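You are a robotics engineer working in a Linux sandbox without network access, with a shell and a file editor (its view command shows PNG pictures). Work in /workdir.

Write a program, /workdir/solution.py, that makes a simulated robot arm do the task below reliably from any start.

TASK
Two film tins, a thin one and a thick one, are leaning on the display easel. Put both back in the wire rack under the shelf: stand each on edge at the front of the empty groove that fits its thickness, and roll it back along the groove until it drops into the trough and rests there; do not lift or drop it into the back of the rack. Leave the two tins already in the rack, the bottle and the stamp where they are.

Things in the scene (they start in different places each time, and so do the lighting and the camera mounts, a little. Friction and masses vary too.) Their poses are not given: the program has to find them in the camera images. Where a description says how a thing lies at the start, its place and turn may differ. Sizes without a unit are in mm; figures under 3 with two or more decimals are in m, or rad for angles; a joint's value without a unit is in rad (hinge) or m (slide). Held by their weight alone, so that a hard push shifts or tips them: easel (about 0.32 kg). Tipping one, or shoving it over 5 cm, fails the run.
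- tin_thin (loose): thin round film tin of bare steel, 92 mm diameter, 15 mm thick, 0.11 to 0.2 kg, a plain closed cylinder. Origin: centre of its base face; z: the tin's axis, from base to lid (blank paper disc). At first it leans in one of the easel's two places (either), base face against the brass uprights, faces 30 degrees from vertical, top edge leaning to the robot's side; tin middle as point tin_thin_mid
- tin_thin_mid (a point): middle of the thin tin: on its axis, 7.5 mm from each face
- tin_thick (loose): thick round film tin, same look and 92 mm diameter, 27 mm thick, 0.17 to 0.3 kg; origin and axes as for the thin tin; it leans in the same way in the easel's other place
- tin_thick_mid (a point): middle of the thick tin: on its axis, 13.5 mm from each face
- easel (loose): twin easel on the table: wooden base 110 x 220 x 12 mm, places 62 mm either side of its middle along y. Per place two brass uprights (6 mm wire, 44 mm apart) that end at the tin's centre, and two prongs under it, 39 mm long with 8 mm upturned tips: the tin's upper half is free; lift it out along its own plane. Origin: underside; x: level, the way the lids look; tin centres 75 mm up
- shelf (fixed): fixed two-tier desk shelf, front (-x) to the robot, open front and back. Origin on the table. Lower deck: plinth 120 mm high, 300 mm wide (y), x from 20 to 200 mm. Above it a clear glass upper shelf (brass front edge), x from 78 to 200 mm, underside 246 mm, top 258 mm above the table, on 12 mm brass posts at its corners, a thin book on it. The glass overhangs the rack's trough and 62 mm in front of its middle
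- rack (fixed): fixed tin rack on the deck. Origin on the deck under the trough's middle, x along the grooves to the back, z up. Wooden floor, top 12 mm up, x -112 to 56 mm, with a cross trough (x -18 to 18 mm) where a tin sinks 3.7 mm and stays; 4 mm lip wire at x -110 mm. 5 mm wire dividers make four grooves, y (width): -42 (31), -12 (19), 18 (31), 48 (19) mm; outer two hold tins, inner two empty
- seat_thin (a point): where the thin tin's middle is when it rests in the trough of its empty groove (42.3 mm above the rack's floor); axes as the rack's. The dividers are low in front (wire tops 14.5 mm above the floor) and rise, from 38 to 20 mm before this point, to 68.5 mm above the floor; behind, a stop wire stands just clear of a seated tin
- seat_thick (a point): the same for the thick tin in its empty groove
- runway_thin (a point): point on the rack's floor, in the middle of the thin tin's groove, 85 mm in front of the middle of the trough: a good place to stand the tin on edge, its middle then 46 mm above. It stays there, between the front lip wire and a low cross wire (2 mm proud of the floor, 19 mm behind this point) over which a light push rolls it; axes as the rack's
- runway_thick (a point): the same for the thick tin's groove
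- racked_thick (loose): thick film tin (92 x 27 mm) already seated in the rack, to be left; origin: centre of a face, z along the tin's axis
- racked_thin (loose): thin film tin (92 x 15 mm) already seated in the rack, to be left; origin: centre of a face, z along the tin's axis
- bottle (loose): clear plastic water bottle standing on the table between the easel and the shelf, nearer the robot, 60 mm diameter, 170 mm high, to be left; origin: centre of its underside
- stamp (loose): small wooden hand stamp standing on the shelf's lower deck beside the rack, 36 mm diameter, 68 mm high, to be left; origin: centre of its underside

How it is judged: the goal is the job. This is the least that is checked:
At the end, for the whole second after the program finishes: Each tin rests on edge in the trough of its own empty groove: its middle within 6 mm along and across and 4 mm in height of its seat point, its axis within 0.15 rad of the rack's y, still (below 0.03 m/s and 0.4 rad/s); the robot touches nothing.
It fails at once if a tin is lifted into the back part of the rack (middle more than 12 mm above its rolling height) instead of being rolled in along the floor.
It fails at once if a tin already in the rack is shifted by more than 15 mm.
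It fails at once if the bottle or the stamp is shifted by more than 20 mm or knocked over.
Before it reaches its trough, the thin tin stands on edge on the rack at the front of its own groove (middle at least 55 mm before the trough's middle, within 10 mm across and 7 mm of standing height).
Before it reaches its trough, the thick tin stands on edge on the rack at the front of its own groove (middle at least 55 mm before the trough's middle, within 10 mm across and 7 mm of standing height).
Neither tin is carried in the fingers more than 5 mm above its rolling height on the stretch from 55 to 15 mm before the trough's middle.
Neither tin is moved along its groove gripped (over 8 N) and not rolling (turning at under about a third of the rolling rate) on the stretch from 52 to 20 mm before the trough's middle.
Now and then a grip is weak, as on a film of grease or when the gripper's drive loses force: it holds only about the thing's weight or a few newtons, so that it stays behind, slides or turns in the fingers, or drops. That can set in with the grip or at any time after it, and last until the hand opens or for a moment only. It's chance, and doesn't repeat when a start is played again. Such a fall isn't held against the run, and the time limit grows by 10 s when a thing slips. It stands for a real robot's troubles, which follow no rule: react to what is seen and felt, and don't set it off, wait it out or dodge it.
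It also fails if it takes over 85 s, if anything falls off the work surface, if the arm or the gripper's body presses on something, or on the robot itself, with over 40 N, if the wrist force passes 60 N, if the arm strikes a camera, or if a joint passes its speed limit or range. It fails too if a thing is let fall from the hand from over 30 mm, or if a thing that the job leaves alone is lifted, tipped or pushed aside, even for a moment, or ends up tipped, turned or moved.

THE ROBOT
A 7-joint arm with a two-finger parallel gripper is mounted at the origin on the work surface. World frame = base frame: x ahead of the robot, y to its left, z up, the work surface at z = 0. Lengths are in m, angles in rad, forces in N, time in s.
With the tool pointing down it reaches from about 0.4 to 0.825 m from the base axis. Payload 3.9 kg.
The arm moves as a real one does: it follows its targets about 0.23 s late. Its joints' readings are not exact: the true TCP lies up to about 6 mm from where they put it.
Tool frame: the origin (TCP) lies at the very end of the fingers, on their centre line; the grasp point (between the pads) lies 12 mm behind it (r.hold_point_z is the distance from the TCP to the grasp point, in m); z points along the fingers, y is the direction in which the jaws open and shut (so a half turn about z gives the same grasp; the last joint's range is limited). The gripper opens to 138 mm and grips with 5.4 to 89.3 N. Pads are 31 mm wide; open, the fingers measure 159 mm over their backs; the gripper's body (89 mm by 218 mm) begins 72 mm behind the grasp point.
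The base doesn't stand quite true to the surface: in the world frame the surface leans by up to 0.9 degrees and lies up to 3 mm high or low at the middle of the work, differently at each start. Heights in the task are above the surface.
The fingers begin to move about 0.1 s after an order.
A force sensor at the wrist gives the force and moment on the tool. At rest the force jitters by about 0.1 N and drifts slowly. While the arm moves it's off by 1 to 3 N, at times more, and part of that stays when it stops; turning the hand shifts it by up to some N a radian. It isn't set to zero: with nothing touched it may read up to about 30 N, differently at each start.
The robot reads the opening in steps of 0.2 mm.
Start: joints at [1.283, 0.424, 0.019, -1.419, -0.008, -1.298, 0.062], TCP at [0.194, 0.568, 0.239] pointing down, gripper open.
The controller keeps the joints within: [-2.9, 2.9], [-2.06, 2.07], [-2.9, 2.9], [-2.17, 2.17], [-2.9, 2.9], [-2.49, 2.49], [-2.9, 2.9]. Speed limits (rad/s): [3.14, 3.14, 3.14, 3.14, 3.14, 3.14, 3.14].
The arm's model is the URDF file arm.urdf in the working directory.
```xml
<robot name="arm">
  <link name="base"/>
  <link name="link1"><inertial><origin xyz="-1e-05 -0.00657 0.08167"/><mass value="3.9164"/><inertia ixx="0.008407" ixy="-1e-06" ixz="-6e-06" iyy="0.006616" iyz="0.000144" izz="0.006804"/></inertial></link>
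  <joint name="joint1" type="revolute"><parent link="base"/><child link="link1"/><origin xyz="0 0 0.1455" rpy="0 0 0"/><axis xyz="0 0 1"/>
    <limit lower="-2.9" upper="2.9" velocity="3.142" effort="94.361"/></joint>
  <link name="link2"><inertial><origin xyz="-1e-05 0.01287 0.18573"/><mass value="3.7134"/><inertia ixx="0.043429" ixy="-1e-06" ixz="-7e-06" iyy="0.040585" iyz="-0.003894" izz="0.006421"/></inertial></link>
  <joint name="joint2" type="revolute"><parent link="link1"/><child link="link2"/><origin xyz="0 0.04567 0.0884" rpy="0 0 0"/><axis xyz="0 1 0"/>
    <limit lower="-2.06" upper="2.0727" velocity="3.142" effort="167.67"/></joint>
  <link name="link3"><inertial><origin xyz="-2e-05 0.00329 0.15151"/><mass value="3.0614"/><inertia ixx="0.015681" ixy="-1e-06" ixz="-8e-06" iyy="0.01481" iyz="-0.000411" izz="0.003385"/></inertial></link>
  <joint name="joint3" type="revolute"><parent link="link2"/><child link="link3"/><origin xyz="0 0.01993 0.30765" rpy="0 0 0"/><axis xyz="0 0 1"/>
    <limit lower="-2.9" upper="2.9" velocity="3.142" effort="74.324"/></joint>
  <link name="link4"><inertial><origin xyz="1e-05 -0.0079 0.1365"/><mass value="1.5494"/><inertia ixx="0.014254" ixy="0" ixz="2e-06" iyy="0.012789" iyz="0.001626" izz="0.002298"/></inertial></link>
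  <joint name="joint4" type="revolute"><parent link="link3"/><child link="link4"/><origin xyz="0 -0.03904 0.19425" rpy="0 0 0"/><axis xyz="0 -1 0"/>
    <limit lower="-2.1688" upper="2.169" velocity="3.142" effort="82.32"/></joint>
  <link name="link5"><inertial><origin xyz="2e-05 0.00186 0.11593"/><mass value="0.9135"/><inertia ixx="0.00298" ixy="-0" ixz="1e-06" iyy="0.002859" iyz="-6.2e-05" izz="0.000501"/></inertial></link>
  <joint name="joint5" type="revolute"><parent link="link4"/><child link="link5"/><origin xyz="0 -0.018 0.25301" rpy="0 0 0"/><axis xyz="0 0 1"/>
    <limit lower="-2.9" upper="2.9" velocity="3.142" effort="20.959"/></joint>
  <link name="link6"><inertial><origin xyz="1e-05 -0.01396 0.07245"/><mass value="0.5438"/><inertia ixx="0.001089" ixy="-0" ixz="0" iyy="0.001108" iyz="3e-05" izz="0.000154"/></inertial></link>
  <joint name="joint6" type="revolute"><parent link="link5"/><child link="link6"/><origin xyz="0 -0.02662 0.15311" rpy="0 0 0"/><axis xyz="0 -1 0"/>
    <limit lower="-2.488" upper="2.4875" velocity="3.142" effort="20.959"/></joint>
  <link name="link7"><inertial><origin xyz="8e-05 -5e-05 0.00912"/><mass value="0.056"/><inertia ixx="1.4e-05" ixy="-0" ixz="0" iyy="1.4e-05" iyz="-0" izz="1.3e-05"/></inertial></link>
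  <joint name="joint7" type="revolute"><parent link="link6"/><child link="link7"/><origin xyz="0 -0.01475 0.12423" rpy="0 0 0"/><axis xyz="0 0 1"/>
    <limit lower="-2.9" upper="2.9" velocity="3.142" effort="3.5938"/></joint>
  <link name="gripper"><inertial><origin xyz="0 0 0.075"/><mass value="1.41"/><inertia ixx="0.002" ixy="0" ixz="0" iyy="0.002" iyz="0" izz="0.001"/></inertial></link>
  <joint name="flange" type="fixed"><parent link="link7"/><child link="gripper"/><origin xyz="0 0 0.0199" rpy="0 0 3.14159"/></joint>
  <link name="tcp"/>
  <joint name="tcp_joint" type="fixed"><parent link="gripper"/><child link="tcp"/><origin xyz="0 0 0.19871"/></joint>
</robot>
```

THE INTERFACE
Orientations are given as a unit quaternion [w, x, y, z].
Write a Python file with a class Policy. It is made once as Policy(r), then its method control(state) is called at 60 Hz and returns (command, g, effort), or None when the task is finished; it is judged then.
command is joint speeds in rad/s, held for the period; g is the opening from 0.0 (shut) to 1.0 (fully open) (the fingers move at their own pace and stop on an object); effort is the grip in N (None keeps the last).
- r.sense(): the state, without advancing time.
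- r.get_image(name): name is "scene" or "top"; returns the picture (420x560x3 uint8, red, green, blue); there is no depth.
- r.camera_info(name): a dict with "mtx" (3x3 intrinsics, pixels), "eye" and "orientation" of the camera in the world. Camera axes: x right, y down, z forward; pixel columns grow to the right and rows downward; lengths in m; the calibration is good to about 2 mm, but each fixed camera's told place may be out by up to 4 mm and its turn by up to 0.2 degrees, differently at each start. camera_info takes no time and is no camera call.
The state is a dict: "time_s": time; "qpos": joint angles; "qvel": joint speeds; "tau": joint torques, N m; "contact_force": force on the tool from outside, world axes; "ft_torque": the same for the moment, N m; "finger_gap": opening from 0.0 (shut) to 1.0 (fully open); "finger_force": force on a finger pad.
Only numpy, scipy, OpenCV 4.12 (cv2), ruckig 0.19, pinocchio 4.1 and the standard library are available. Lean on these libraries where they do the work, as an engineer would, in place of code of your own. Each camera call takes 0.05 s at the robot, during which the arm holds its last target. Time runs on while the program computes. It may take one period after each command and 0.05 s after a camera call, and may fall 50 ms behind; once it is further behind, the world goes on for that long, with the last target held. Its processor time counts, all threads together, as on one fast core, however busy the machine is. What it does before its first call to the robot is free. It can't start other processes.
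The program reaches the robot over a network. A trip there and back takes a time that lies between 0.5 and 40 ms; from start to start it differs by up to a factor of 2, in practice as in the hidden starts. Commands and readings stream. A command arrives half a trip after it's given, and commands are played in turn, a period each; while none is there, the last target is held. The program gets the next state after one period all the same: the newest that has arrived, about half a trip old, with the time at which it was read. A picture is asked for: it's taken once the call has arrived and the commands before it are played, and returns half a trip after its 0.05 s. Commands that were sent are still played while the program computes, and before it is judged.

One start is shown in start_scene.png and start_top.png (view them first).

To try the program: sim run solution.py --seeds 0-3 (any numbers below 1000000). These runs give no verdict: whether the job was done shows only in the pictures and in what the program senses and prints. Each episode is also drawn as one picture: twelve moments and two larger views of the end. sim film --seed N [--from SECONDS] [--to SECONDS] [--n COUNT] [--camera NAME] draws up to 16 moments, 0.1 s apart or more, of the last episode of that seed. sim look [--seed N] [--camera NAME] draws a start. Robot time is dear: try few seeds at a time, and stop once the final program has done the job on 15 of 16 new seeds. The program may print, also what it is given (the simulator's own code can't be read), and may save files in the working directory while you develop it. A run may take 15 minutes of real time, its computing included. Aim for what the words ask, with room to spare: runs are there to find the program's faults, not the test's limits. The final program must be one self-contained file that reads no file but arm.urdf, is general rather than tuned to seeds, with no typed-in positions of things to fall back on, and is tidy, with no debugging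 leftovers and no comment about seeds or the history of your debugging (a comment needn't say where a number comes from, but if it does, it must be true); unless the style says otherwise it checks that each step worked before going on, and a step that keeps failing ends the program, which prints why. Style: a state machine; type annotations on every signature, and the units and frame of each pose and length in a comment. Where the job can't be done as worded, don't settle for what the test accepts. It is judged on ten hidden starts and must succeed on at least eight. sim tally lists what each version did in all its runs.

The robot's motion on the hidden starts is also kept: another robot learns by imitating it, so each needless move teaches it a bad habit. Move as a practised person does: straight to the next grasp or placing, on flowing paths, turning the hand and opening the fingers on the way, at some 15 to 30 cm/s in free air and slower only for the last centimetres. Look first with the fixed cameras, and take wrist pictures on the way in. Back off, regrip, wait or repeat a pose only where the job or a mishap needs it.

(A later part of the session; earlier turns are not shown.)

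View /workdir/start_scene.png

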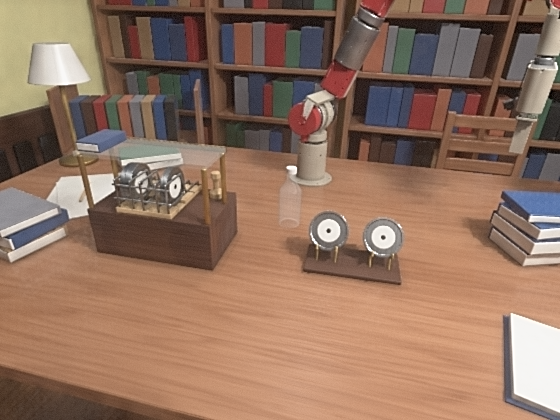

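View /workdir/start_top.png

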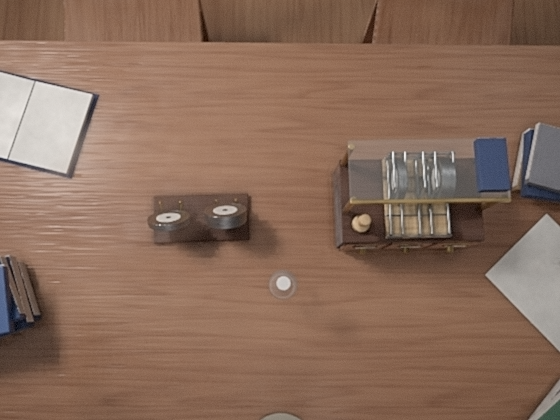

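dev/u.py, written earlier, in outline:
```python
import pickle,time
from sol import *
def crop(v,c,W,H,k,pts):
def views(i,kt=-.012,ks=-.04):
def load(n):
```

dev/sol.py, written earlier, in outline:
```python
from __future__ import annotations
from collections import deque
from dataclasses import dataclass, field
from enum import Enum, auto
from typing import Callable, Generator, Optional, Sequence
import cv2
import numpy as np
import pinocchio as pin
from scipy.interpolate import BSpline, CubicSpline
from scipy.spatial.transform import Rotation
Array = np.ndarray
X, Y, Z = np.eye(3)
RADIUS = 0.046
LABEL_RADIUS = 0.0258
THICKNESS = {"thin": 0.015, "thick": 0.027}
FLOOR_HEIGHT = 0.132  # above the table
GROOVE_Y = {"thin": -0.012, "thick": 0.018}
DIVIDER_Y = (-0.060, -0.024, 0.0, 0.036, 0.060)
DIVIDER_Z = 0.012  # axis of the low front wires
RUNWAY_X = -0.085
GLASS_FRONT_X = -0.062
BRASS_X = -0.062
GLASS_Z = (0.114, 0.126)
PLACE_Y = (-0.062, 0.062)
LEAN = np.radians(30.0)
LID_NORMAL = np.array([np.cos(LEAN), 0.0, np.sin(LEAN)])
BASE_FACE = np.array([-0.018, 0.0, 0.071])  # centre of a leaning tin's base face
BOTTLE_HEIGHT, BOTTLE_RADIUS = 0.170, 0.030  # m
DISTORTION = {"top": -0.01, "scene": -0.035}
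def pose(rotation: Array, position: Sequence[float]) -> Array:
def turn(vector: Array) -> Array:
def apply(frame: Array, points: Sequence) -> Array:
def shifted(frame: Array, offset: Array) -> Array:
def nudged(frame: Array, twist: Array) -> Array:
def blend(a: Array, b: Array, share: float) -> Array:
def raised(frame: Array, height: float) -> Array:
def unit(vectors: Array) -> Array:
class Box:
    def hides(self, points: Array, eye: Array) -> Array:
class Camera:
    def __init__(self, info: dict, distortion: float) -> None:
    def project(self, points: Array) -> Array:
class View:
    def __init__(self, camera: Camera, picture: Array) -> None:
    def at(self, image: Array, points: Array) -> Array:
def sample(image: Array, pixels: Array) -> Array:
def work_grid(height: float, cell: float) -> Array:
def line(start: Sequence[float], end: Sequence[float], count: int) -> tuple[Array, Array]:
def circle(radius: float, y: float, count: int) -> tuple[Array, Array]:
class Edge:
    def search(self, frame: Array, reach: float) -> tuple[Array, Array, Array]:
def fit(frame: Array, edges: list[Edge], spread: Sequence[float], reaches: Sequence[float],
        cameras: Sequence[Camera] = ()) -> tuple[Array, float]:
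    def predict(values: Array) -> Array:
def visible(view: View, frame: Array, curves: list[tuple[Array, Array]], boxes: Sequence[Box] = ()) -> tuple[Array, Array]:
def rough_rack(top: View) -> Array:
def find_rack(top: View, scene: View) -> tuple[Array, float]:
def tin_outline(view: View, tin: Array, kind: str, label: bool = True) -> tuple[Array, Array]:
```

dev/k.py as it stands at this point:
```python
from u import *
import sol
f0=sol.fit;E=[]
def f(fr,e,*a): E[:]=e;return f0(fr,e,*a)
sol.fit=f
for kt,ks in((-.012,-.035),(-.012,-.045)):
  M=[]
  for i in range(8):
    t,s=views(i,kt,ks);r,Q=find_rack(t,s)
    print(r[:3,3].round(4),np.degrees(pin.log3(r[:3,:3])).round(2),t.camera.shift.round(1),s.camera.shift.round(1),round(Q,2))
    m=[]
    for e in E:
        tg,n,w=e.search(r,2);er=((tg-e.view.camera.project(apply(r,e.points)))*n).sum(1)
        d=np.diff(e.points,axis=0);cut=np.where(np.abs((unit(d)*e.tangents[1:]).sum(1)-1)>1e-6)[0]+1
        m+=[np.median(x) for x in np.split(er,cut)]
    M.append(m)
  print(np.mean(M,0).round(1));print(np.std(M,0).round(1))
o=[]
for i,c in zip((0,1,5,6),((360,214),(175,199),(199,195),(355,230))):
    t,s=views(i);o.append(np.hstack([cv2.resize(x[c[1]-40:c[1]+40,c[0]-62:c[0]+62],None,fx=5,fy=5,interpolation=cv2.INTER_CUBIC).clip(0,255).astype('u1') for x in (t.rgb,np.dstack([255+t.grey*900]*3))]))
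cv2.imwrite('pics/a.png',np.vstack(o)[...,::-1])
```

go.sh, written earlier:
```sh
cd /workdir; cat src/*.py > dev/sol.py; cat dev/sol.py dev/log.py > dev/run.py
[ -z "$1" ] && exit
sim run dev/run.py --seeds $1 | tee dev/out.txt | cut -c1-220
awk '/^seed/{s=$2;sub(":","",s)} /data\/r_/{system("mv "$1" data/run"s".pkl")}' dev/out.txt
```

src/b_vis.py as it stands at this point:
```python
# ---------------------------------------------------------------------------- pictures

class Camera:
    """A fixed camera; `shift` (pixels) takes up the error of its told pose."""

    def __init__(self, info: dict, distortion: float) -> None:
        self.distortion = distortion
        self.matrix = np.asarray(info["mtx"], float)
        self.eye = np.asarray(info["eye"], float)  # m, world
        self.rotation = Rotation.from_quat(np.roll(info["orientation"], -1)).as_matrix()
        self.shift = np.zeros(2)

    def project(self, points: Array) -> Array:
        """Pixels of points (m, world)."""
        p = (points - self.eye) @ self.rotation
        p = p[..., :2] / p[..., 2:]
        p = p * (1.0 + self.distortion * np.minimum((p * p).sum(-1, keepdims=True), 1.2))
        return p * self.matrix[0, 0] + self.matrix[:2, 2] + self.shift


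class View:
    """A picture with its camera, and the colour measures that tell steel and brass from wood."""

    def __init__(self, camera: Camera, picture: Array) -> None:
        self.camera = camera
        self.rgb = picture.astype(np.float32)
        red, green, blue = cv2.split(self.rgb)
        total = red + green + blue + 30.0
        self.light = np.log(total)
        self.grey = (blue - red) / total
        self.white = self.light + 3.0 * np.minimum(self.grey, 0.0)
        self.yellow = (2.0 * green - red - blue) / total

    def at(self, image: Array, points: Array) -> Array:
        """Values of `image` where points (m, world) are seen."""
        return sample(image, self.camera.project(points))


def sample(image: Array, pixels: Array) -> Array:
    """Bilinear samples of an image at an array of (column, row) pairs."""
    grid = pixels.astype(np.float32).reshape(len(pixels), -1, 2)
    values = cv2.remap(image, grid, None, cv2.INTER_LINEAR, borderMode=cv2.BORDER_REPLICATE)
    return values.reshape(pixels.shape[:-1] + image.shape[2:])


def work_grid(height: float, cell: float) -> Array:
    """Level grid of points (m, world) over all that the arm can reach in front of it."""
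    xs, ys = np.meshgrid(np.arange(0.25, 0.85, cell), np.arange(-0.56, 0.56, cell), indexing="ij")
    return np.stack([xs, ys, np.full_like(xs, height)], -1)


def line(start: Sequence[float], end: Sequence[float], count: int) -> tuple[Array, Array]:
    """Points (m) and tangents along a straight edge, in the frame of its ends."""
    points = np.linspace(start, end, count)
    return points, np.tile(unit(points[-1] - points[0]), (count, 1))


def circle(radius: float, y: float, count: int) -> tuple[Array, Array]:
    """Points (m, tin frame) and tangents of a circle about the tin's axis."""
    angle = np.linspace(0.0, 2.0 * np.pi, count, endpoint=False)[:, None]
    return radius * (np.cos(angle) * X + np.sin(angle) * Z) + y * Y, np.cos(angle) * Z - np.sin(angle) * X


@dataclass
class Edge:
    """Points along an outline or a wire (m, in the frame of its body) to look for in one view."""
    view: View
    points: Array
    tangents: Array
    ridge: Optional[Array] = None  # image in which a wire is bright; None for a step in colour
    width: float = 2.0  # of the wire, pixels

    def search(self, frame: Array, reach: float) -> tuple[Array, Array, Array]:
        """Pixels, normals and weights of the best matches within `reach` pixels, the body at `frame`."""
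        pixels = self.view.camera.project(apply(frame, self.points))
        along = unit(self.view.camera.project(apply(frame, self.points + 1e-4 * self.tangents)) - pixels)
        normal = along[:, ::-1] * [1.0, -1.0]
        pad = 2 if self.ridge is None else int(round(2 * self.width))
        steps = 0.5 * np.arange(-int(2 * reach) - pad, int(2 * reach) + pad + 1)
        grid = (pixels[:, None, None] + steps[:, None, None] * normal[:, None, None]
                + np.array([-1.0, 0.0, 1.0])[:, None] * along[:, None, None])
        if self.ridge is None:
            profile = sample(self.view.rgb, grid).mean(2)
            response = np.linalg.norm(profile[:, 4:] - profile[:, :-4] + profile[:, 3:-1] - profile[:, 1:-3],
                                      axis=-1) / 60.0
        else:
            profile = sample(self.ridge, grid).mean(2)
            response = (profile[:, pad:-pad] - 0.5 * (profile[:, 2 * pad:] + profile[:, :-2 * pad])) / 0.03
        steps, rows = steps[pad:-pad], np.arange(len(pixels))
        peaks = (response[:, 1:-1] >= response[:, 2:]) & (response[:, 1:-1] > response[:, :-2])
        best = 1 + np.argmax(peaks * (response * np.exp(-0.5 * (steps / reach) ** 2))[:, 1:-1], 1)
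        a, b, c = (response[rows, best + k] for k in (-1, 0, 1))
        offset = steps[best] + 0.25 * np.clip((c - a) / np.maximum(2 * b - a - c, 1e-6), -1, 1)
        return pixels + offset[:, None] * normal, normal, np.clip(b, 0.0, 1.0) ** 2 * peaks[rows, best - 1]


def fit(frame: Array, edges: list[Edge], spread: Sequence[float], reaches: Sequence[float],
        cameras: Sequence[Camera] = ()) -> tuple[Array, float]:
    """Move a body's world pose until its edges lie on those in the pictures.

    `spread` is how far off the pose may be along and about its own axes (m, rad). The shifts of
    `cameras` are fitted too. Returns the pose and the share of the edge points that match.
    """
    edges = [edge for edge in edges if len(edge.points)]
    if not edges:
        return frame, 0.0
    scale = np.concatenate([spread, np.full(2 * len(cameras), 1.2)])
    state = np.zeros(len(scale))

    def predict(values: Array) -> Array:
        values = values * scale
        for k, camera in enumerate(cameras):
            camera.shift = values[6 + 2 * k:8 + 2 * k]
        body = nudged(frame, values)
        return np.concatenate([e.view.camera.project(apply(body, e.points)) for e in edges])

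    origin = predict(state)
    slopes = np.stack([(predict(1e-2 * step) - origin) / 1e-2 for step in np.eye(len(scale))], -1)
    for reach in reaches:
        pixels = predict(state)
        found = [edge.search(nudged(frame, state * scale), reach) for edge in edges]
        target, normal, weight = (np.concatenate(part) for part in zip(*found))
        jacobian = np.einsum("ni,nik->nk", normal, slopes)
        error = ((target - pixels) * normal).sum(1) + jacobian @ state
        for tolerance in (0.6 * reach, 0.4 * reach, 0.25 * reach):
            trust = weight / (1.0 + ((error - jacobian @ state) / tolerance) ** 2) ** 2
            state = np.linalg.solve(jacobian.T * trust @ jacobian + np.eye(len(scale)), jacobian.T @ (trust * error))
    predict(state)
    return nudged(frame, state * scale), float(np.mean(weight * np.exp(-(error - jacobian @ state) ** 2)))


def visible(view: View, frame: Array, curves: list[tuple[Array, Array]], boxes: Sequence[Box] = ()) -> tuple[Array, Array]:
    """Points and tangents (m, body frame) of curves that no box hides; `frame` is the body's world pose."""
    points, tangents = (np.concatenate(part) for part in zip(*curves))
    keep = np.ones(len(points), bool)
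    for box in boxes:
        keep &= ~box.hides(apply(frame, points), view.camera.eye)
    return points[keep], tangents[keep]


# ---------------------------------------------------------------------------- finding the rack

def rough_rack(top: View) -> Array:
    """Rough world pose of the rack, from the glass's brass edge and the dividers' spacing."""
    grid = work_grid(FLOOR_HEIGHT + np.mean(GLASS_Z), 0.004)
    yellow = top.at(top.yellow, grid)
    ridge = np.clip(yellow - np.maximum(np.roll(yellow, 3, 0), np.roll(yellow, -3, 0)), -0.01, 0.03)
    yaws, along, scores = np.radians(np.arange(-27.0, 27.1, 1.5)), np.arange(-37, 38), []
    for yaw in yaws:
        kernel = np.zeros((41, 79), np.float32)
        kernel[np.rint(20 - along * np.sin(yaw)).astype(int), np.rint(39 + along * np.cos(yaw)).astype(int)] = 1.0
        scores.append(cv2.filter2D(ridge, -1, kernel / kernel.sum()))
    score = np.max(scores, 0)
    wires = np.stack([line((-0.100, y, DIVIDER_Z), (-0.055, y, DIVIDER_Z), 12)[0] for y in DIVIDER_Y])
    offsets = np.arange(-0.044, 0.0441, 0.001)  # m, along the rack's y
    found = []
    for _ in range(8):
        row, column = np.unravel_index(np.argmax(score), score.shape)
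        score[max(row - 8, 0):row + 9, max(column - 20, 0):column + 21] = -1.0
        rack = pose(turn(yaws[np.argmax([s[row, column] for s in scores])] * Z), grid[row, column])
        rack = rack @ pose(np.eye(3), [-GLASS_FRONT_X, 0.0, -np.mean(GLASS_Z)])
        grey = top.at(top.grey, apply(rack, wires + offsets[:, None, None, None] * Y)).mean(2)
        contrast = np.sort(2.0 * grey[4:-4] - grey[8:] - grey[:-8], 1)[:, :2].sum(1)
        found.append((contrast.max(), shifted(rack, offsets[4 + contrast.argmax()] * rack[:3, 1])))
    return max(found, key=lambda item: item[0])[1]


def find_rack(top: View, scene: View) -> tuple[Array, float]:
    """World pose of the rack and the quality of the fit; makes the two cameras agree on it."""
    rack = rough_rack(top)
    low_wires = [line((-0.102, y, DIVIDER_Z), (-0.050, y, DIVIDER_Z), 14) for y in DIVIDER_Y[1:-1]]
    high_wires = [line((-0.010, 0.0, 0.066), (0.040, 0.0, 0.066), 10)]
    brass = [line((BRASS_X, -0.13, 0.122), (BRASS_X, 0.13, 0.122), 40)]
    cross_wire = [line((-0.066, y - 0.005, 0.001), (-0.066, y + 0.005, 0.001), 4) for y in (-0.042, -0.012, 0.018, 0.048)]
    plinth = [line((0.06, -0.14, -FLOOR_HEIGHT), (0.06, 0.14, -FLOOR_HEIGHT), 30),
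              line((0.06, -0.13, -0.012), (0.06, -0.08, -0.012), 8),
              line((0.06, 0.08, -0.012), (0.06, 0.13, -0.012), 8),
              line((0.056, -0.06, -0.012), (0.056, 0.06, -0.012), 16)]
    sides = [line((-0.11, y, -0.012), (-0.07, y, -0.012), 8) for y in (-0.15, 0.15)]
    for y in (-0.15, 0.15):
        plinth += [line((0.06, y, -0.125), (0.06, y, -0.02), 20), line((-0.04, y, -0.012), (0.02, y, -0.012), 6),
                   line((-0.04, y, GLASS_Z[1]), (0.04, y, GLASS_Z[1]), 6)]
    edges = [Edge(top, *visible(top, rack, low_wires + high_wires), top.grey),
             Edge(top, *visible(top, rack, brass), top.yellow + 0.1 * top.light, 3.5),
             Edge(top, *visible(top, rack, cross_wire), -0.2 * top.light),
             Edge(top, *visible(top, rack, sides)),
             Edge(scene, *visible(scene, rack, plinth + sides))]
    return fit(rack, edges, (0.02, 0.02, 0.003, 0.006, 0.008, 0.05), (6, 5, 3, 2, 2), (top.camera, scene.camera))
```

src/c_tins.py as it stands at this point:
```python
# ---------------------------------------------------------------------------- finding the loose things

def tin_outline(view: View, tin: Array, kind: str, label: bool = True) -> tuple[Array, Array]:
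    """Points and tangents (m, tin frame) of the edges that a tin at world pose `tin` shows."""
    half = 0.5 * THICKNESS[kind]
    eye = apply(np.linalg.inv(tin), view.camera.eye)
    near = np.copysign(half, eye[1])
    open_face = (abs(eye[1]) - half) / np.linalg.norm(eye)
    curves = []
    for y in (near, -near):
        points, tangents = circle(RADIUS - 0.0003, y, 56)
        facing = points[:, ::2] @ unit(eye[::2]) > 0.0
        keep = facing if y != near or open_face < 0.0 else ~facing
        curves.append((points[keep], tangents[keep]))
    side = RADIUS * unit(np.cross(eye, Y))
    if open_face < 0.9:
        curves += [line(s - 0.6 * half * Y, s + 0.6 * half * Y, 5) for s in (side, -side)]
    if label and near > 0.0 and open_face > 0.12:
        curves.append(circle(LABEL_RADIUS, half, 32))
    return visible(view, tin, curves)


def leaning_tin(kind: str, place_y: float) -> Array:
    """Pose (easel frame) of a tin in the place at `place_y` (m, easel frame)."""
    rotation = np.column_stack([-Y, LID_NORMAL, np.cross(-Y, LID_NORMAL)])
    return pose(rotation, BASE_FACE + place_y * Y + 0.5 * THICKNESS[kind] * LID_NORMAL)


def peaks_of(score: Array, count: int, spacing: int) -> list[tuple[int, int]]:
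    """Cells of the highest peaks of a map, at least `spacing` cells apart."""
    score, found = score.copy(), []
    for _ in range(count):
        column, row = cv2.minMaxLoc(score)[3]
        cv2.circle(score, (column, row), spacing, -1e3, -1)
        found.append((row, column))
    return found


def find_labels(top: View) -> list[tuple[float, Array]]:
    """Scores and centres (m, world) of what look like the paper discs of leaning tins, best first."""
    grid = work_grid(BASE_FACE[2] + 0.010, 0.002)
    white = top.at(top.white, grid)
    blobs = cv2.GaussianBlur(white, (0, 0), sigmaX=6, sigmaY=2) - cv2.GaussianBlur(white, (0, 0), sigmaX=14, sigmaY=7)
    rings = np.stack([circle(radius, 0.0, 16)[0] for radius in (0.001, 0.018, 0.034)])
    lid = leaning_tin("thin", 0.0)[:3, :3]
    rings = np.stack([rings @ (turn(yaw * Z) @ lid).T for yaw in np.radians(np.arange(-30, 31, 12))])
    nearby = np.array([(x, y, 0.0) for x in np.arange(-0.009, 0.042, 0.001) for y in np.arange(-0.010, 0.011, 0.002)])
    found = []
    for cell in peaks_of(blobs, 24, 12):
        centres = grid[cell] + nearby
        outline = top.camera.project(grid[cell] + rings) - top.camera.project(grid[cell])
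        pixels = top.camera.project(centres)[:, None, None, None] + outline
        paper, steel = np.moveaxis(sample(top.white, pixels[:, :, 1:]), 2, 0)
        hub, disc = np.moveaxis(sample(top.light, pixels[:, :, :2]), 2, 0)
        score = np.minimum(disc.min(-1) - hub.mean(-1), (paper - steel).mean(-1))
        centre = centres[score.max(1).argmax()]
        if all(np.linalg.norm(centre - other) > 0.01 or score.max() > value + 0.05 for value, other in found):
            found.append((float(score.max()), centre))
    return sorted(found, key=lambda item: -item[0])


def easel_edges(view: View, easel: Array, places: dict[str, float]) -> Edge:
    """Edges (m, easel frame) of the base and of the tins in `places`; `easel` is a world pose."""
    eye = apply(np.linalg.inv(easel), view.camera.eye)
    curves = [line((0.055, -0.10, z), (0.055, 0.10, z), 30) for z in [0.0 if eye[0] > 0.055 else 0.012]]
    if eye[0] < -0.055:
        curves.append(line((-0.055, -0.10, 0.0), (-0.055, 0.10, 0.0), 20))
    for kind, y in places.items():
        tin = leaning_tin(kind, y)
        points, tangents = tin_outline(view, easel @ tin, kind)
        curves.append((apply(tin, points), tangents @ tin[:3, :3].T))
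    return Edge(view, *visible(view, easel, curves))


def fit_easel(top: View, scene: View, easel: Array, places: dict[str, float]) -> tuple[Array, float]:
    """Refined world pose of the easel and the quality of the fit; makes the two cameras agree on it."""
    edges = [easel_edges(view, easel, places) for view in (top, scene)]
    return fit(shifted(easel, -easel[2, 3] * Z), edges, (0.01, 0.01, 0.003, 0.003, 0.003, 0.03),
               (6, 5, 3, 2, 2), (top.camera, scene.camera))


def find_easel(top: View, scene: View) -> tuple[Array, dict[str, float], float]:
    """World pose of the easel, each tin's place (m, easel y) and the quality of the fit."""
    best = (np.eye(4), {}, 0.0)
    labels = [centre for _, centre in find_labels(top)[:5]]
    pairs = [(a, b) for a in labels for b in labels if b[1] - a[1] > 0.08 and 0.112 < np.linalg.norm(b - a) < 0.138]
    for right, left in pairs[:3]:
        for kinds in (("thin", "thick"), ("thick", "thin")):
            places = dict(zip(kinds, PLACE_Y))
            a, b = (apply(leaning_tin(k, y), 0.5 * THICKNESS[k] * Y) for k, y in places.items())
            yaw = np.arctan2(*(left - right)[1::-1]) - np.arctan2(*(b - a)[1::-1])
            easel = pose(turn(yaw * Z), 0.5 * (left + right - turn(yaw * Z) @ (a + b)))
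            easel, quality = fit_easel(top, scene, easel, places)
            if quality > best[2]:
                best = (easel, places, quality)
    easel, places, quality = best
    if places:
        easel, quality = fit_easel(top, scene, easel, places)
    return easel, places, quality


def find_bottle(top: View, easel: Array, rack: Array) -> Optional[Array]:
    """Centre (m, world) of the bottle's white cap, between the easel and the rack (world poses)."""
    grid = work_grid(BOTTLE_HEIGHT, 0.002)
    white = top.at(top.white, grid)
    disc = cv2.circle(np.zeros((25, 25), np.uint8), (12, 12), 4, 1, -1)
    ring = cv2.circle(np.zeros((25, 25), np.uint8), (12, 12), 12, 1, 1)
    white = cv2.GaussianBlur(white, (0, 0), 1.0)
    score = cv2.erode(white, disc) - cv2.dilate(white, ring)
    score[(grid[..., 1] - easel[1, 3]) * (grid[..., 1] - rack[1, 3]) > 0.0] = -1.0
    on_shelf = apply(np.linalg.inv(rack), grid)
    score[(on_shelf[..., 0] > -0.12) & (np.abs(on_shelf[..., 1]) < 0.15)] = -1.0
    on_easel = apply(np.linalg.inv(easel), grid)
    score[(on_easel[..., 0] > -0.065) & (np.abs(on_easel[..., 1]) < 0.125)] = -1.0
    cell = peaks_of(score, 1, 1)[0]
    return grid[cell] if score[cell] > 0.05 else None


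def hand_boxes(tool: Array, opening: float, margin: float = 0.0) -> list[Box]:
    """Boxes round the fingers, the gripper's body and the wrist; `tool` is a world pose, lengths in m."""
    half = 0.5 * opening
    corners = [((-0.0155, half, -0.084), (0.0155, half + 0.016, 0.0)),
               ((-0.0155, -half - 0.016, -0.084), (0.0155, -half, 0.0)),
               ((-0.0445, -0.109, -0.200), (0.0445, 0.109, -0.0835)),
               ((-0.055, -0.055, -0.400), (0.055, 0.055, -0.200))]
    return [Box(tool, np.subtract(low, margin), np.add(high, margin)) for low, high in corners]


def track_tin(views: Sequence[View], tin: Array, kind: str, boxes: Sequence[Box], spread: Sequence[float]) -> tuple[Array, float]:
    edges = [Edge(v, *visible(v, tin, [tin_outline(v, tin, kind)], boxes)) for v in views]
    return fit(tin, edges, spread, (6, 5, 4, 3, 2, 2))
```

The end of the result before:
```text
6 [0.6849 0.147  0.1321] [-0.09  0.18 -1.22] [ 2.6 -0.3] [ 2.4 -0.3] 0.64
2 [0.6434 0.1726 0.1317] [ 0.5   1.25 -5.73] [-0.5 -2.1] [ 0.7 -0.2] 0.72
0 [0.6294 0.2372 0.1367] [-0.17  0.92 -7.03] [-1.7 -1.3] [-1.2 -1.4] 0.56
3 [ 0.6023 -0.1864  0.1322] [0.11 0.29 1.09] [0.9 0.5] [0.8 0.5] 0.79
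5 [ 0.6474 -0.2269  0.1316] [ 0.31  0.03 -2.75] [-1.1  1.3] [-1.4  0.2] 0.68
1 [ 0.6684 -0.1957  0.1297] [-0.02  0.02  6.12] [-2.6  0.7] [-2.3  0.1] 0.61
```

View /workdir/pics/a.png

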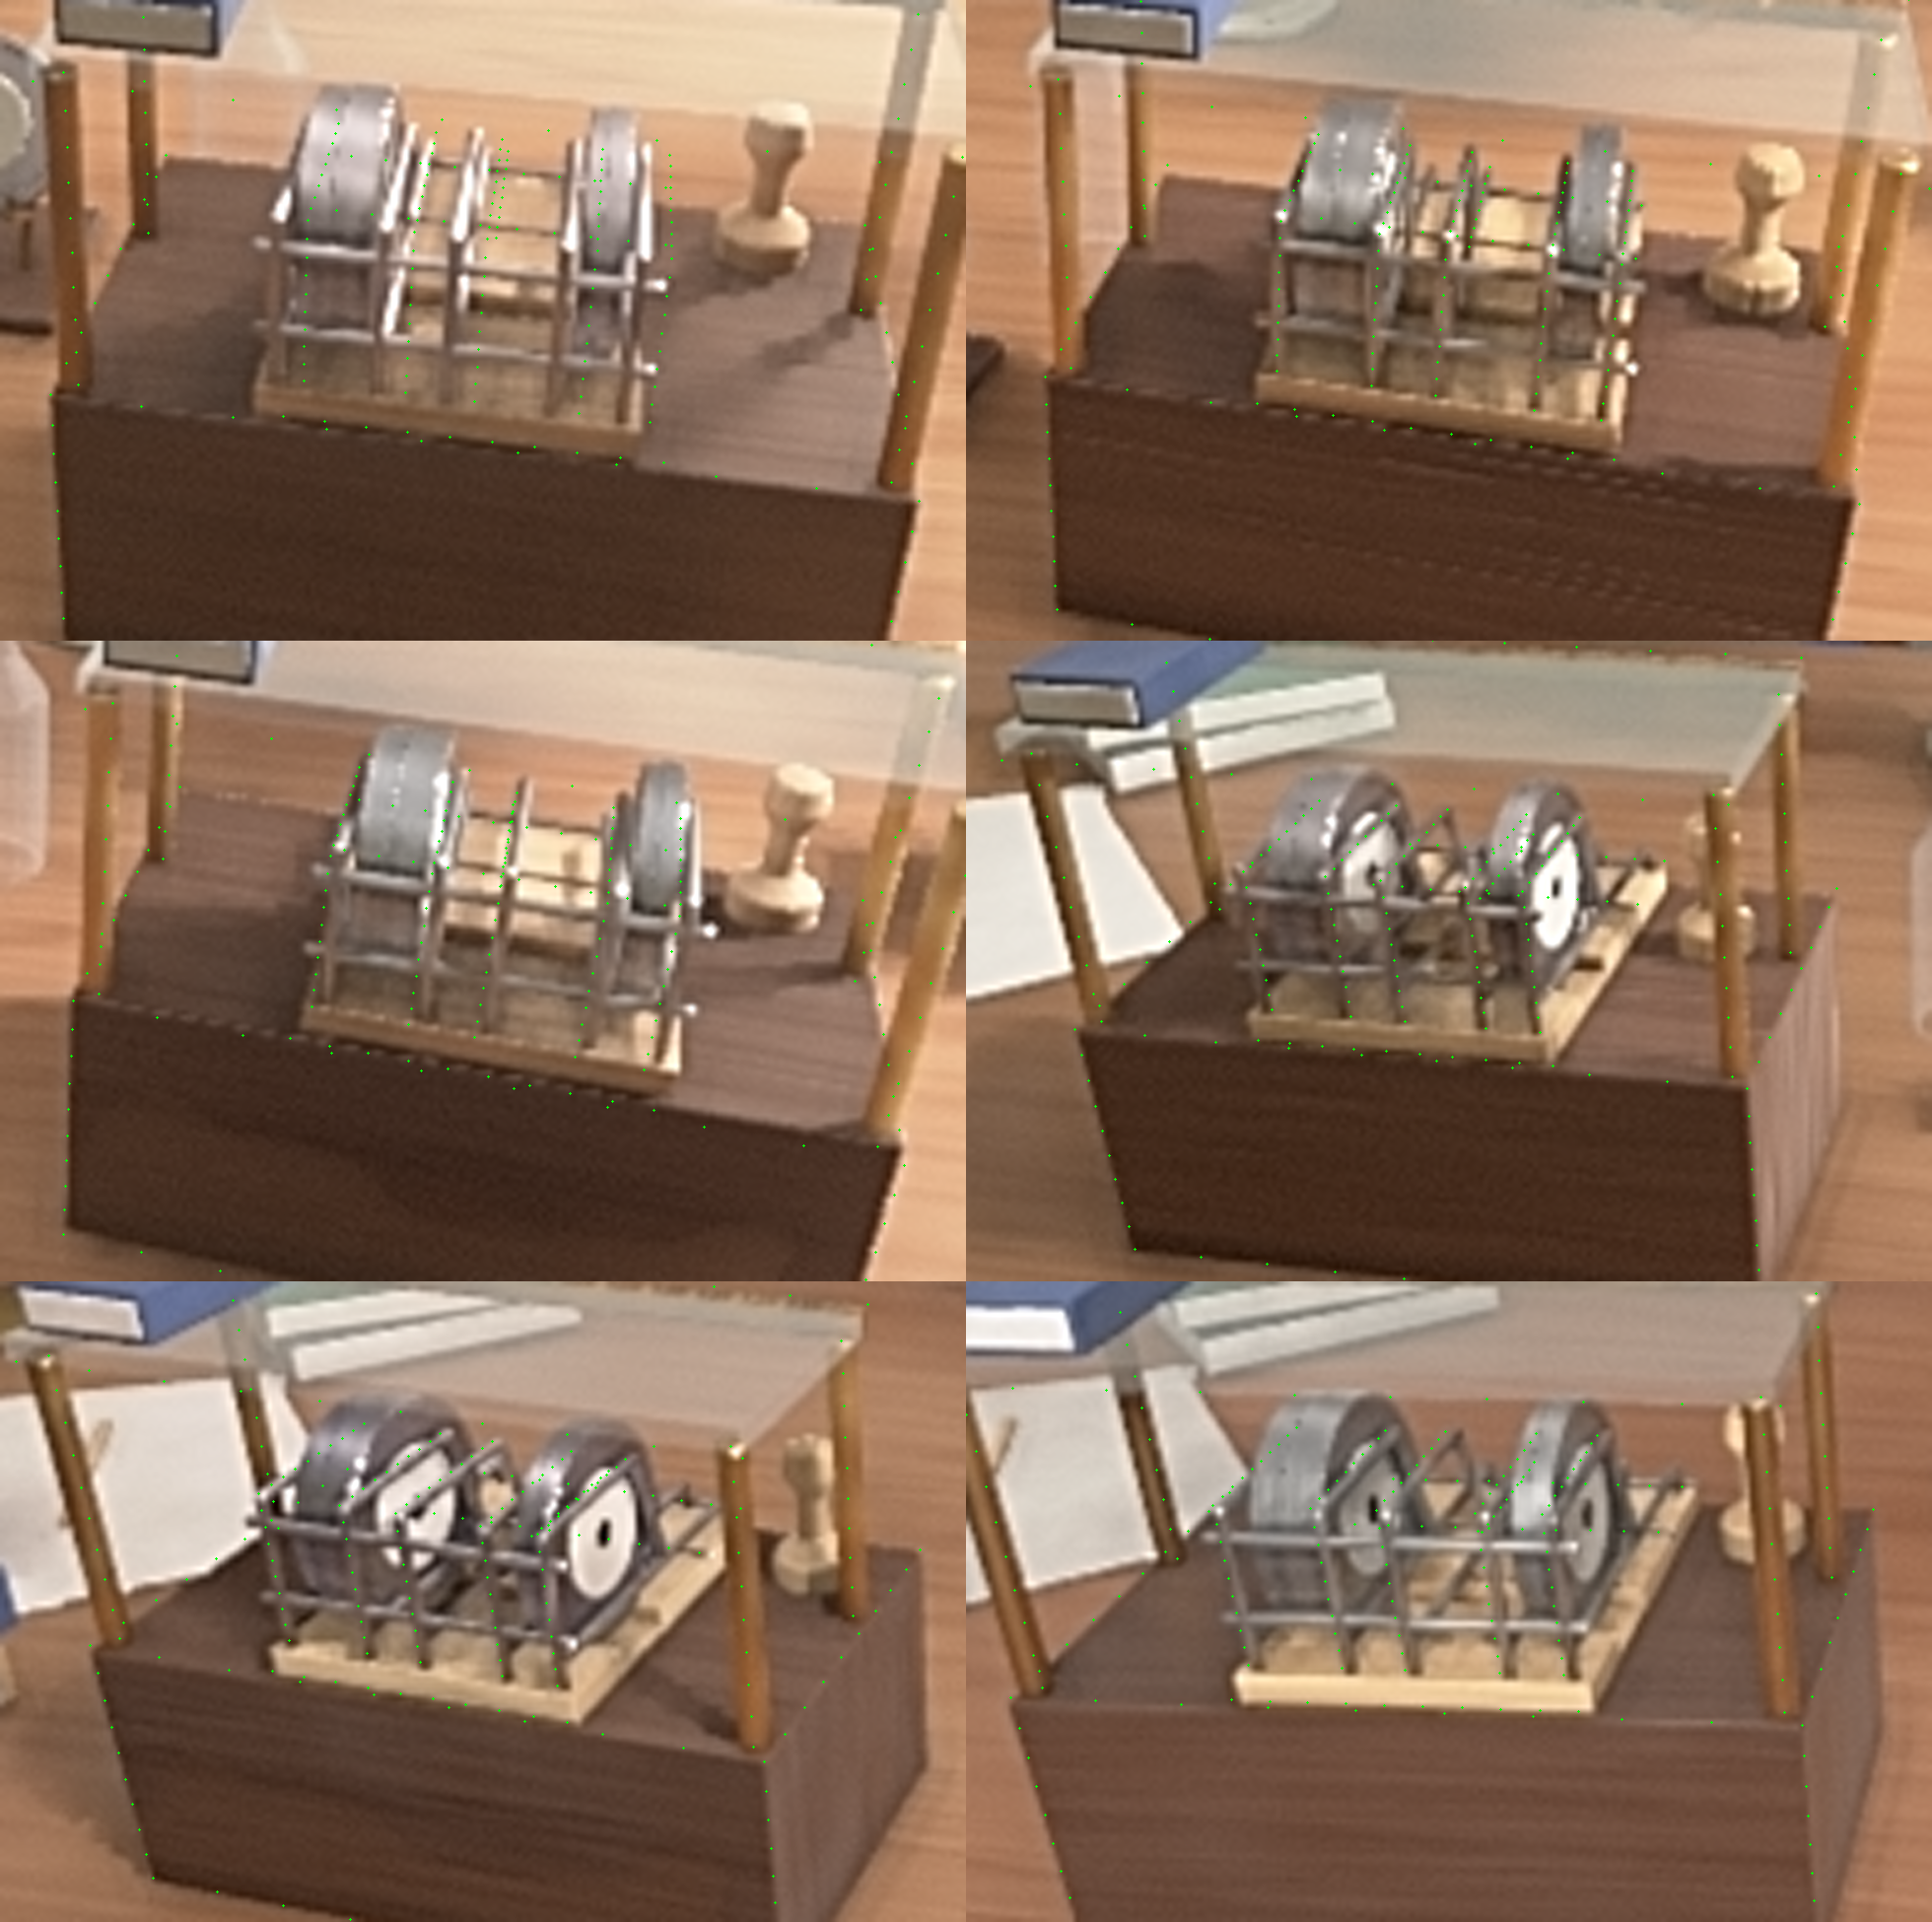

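```bash
cd /workdir; python3 - <<'E'
s=open('src/b_vis.py').read()
s=s.replace('''of the wire, pixels
''','''of the wire, pixels
    on_support: bool = False  # belongs to what the body stands on, at an offset that isn't known
''')
s=s.replace('''(m, rad). The shifts of
    `cameras` are fitted too. Returns the pose and the share of the edge points that match.''','''(m, rad); six more values
    say the same of its support. The shifts of `cameras` are fitted too. Returns the pose and the
    share of the edge points that match.''')
s=s.replace('''    def predict(values: Array) -> Array:
        values = values * scale
        for k, camera in enumerate(cameras):
            camera.shift = values[6 + 2 * k:8 + 2 * k]
        body = nudged(frame, values)
        return np.concatenate([e.view.camera.project(apply(body, e.points)) for e in edges])
''','''    def place(values: Array, edge: Edge) -> Array:
        body = nudged(frame, values * scale)
        return nudged(body, (values * scale)[6:]) if edge.on_support else body

    def predict(values: Array) -> Array:
        for camera, shift in zip(cameras, (values * scale)[len(spread):].reshape(-1, 2)):
            camera.shift = shift
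        return np.concatenate([e.view.camera.project(apply(place(values, e), e.points)) for e in edges])
''').replace("edge.search(nudged(frame, state * scale), reach)","edge.search(place(state, edge), reach)")
s=s.replace("    predict(state)\n    return","    predict(state)\n    fit.state = state * scale #DBG\n    return")
a=s.index("    low_wires =")
s=s[:a]+'''    low_wires = [line((-0.102, y, DIVIDER_Z), (-0.050, y, DIVIDER_Z), 16) for y in DIVIDER_Y[1:-1]]
    high_wire = [line((-0.010, 0.0, 0.066), (0.040, 0.0, 0.066), 10)]
    back_wires = [line((0.050, y, 0.002), (0.050, y, 0.012), 4) for y in DIVIDER_Y]
    cross_wire = [line((-0.066, y - 0.005, 0.001), (-0.066, y + 0.005, 0.001), 4) for y in (-0.042, -0.012, 0.018, 0.048)]
    floor = [line((0.056, -0.06, -0.012), (0.056, 0.06, -0.012), 16)]
    floor += [line((0.056, y, -0.009), (0.056, y, -0.003), 5) for y in (-0.0665, 0.0665)]
    brass = [line((GLASS_FRONT_X, -0.13, 0.122), (GLASS_FRONT_X, 0.13, 0.122), 40)]
    posts = [line((x, y, 0.0), (x, y, 0.06), 8) for x in (-0.054, 0.052) for y in (-0.142, 0.142)]
    shelf = [line((0.06, -0.14, -FLOOR_HEIGHT), (0.06, 0.14, -FLOOR_HEIGHT), 20),
             line((-0.064, -0.05, 0.127), (-0.064, 0.14, 0.127), 30)]
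    for side in (-1.0, 1.0):
        shelf += [line((0.06, 0.15 * side, -0.125), (0.06, 0.15 * side, -0.02), 16),
                  line((0.06, 0.09 * side, -0.012), (0.06, 0.13 * side, -0.012), 6)]
    edges = [Edge(top, *joined(low_wires + high_wire), top.grey),
             Edge(top, *joined(cross_wire), -0.2 * top.light),
             Edge(top, *joined(brass), top.yellow + 0.1 * top.light, 3.5, on_support=True),
             Edge(scene, *joined(back_wires + high_wire), scene.grey, 2.5),
             Edge(scene, *joined(floor)),
             Edge(scene, *joined(posts), 0.5 * (scene.yellow - scene.grey), 5.0, on_support=True),
             Edge(scene, *joined(shelf), on_support=True)]
    spread = (0.02, 0.02, 0.003, 0.006, 0.006, 0.05) + SUP
    return fit(rack, edges, spread, (6, 6, 5, 3, 2, 2), (top.camera, scene.camera))


'''
a=s.index("def visible");b=s.index("# ---------------------------------------------------------------------------- finding the rack")
s=s[:a]+'''def joined(curves: list[tuple[Array, Array]]) -> tuple[Array, Array]:
    """The points and the tangents of several curves."""
    return np.concatenate([c[0] for c in curves]), np.concatenate([c[1] for c in curves])


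def visible(view: View, frame: Array, curve: tuple[Array, Array], boxes: Sequence[Box]) -> Edge:
    """The part of a curve (m, body frame) that no box hides; `frame` is the body's world pose."""
    points = apply(frame, curve[0])
    keep = ~np.any([box.hides(points, view.camera.eye) for box in boxes], 0)
    return Edge(view, curve[0][keep], curve[1][keep])


'''+s[b:]
open('src/b_vis.py','w').write(s)
s=open('src/c_tins.py').read()
s=s.replace("visible(view, tin, curves)","joined(curves)").replace("visible(view, easel, curves)","joined(curves)")
open('src/c_tins.py','w').write(s)
E
sed -i '/^BRASS_X/d' src/a_head.py; sh dev/go.sh
cat > dev/k.py <<'E'
from u import *
import sol
f0=sol.fit;E=[]
def f(fr,e,*a): E[:]=e;return f0(fr,e,*a)
sol.fit=f
for ks,sol.SUP in((-.035,(.005,.01,0,0,0,.02)),(-.035,(0,.01,0,0,0,0)),(-.02,(0,.01,0,0,0,0))):
  M=[]
  for i in range(8):
    t,s=views(i,-.01,ks);r,Q=find_rack(t,s);S=f.state
    print(r[:3,3].round(4),np.degrees(pin.log3(r[:3,:3])).round(2),t.camera.shift.round(1),s.camera.shift.round(1),round(Q,2),(S[[6,7,11]]*[1e3,1e3,57]).round(1))
    m=[]
    for e in E:
        rr=nudged(r,S[6:]) if e.on_support else r
        tg,n,w=e.search(rr,2);er=((tg-e.view.camera.project(apply(rr,e.points)))*n).sum(1)
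        d=np.diff(e.points,axis=0);cut=np.where(np.abs((unit(d)*e.tangents[1:]).sum(1)-1)>1e-6)[0]+1
        m+=[np.median(x) for x in np.split(er,cut)]
    M.append(m)
  print(np.r_[[np.mean(M,0),np.std(M,0)]].round(1))
E
python3 dev/k.py
```

```text
[0.6297 0.2414 0.1299] [ 0.28  0.15 -6.91] [-0.7 -1.4] [-0.   0.5] 0.57 [ 3.3 -9.7  0.3]
[ 0.663  -0.1937  0.1281] [0.01 0.08 5.96] [-1.1  1.1] [-1.   0.9] 0.64 [ 6.2 -4.8  0.1]
[0.6425 0.1733 0.1324] [ 0.35  0.36 -5.81] [-0.2 -2.1] [ 0.4 -0.7] 0.68 [ 3.  -1.4  0.1]
[ 0.5994 -0.1885  0.1307] [0.2  0.03 0.99] [ 0.1 -0.6] [0.1 0.2] 0.73 [2.2 2.9 0.2]
[0.6363 0.1698 0.1328] [-0.02  0.46 -6.3 ] [ 0.2 -1.5] [ 0.5 -0.7] 0.76 [ 3.8 -7.4  0.2]
[ 0.6419 -0.2249  0.1288] [ 0.28  0.23 -3.01] [ 0. -0.] [-0.1  0.8] 0.7 [ 2.9 -7.3  0.9]
[0.6813 0.1408 0.1312] [-0.02  0.17 -1.93] [ 0.1 -1. ] [ 0.5 -0. ] 0.73 [2.3 9.5 0.7]
[ 0.6339 -0.1828  0.1322] [ 0.33  0.14 -3.72] [-0.3 -0.7] [-0.2 -0.2] 0.7 [2.4 5.3 0.2]
[[ 0.  -0.1  0.1 -0.1  0.  -0.1 -0.1 -0.6 -0.7 -1.1 -1.5  0.1  0.1 -0.1 -0.1  0.5  0.2  0.6  0.1  0.2 -0.5 -0.4  0.6 -0.   0.1]
 [ 0.1  0.1  0.1  0.2  0.1  0.1  0.7  0.8  0.7  0.9  0.5  0.5  0.1  0.6  0.5  0.6  0.5  0.5  0.2  0.6  0.5  0.6  0.3  0.1  0.4]]
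[0.633  0.2414 0.13  ] [ 0.28  0.2  -6.72] [-0.7 -1.3] [-0.1  0.5] 0.53 [ 0.  -9.8  0. ]
[ 0.6671 -0.1916  0.1293] [-0.13 -0.05  6.22] [-0.8 -0. ] [-0.7  0.6] 0.55 [ 0.  -8.1  0. ]
[0.6443 0.1731 0.1311] [ 0.48  0.76 -5.66] [-0.3 -2.3] [ 0.5 -0.4] 0.64 [ 0.  -1.4  0. ]
[ 0.6016 -0.1878  0.1311] [0.22 0.34 1.24] [0.2 0.2] [0.2 0.4] 0.69 [0.  1.8 0. ]
[0.6397 0.1698 0.133 ] [-0.09  0.29 -6.11] [ 0.3 -1.9] [ 0.6 -0.8] 0.68 [ 0.  -7.7  0. ]
[ 0.6445 -0.2241  0.1295] [ 0.17  0.25 -2.07] [-0.1  0.6] [-0.2  0.7] 0.64 [ 0. -8.  0.]
[0.6833 0.141  0.1313] [-0.06  0.17 -1.32] [-0.1 -1.1] [ 0.2 -0. ] 0.7 [0.  9.8 0. ]
[ 0.6362 -0.1823  0.1321] [ 0.31  0.38 -3.45] [-0.2 -0.3] [-0.1 -0.1] 0.66 [0.  4.3 0. ]
[[ 0.1 -0.1  0.1 -0.4  0.2 -0.3 -0.6 -0.7 -1.  -1.2 -1.4 -0.   0.7 -0.1  0.4  0.4 -0.1  0.6  0.1  0.3 -0.5 -0.3  0.6 -0.1 -0.1]
 [ 0.1  0.1  0.1  0.4  1.1  0.2  0.5  0.8  0.6  0.7  0.6  0.5  0.5  0.5  0.5  0.5  0.5  0.5  0.2  0.3  0.4  0.6  0.4  0.1  0.4]]
[0.6332 0.241  0.1301] [ 0.1   0.21 -6.96] [-0.7 -1.1] [0.  0.6] 0.52 [  0.  -10.7   0. ]
[ 0.6661 -0.193   0.1289] [-0.14  0.11  5.96] [-1.3 -0.4] [-1.   0.5] 0.56 [ 0.  -5.6  0. ]
[0.6449 0.1733 0.1315] [ 0.33  0.66 -5.64] [-0.2 -2. ] [ 0.3 -0.5] 0.61 [ 0.  -2.3  0. ]
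[ 0.601  -0.1879  0.1308] [0.25 0.42 1.14] [ 0.2 -0.1] [0.3 0.4] 0.7 [0.  1.8 0. ]
[0.6391 0.1696 0.1327] [-0.11  0.34 -6.12] [ 0.2 -2.2] [ 0.6 -0.7] 0.68 [ 0. -8.  0.]
[ 0.6451 -0.2236  0.1305] [ 0.39  0.21 -2.72] [0.4 0.3] [0.2 0.6] 0.66 [ 0.  -7.8  0. ]
[0.6822 0.1408 0.1309] [-0.09  0.23 -1.33] [-0.1 -1.6] [ 0.3 -0. ] 0.7 [0.  9.5 0. ]
[ 0.6354 -0.1825  0.1319] [ 0.32  0.49 -3.6 ] [-0.2 -0.6] [ 0.  -0.1] 0.66 [0.  4.3 0. ]
[[ 0.1 -0.1  0.1 -0.3  0.2 -0.2 -0.5 -0.8 -1.1 -1.3 -1.5 -0.2  0.6  0.   0.3  0.4  0.   0.4  0.1  0.2 -0.5 -0.3  0.7  0.  -0.2]
 [ 0.1  0.1  0.1  0.3  1.2  0.1  0.4  0.8  0.6  0.7  0.5  0.5  0.5  0.6  0.5  0.5  0.5  0.7  0.3  0.4  0.5  0.5  0.4  0.1  0.4]]
```

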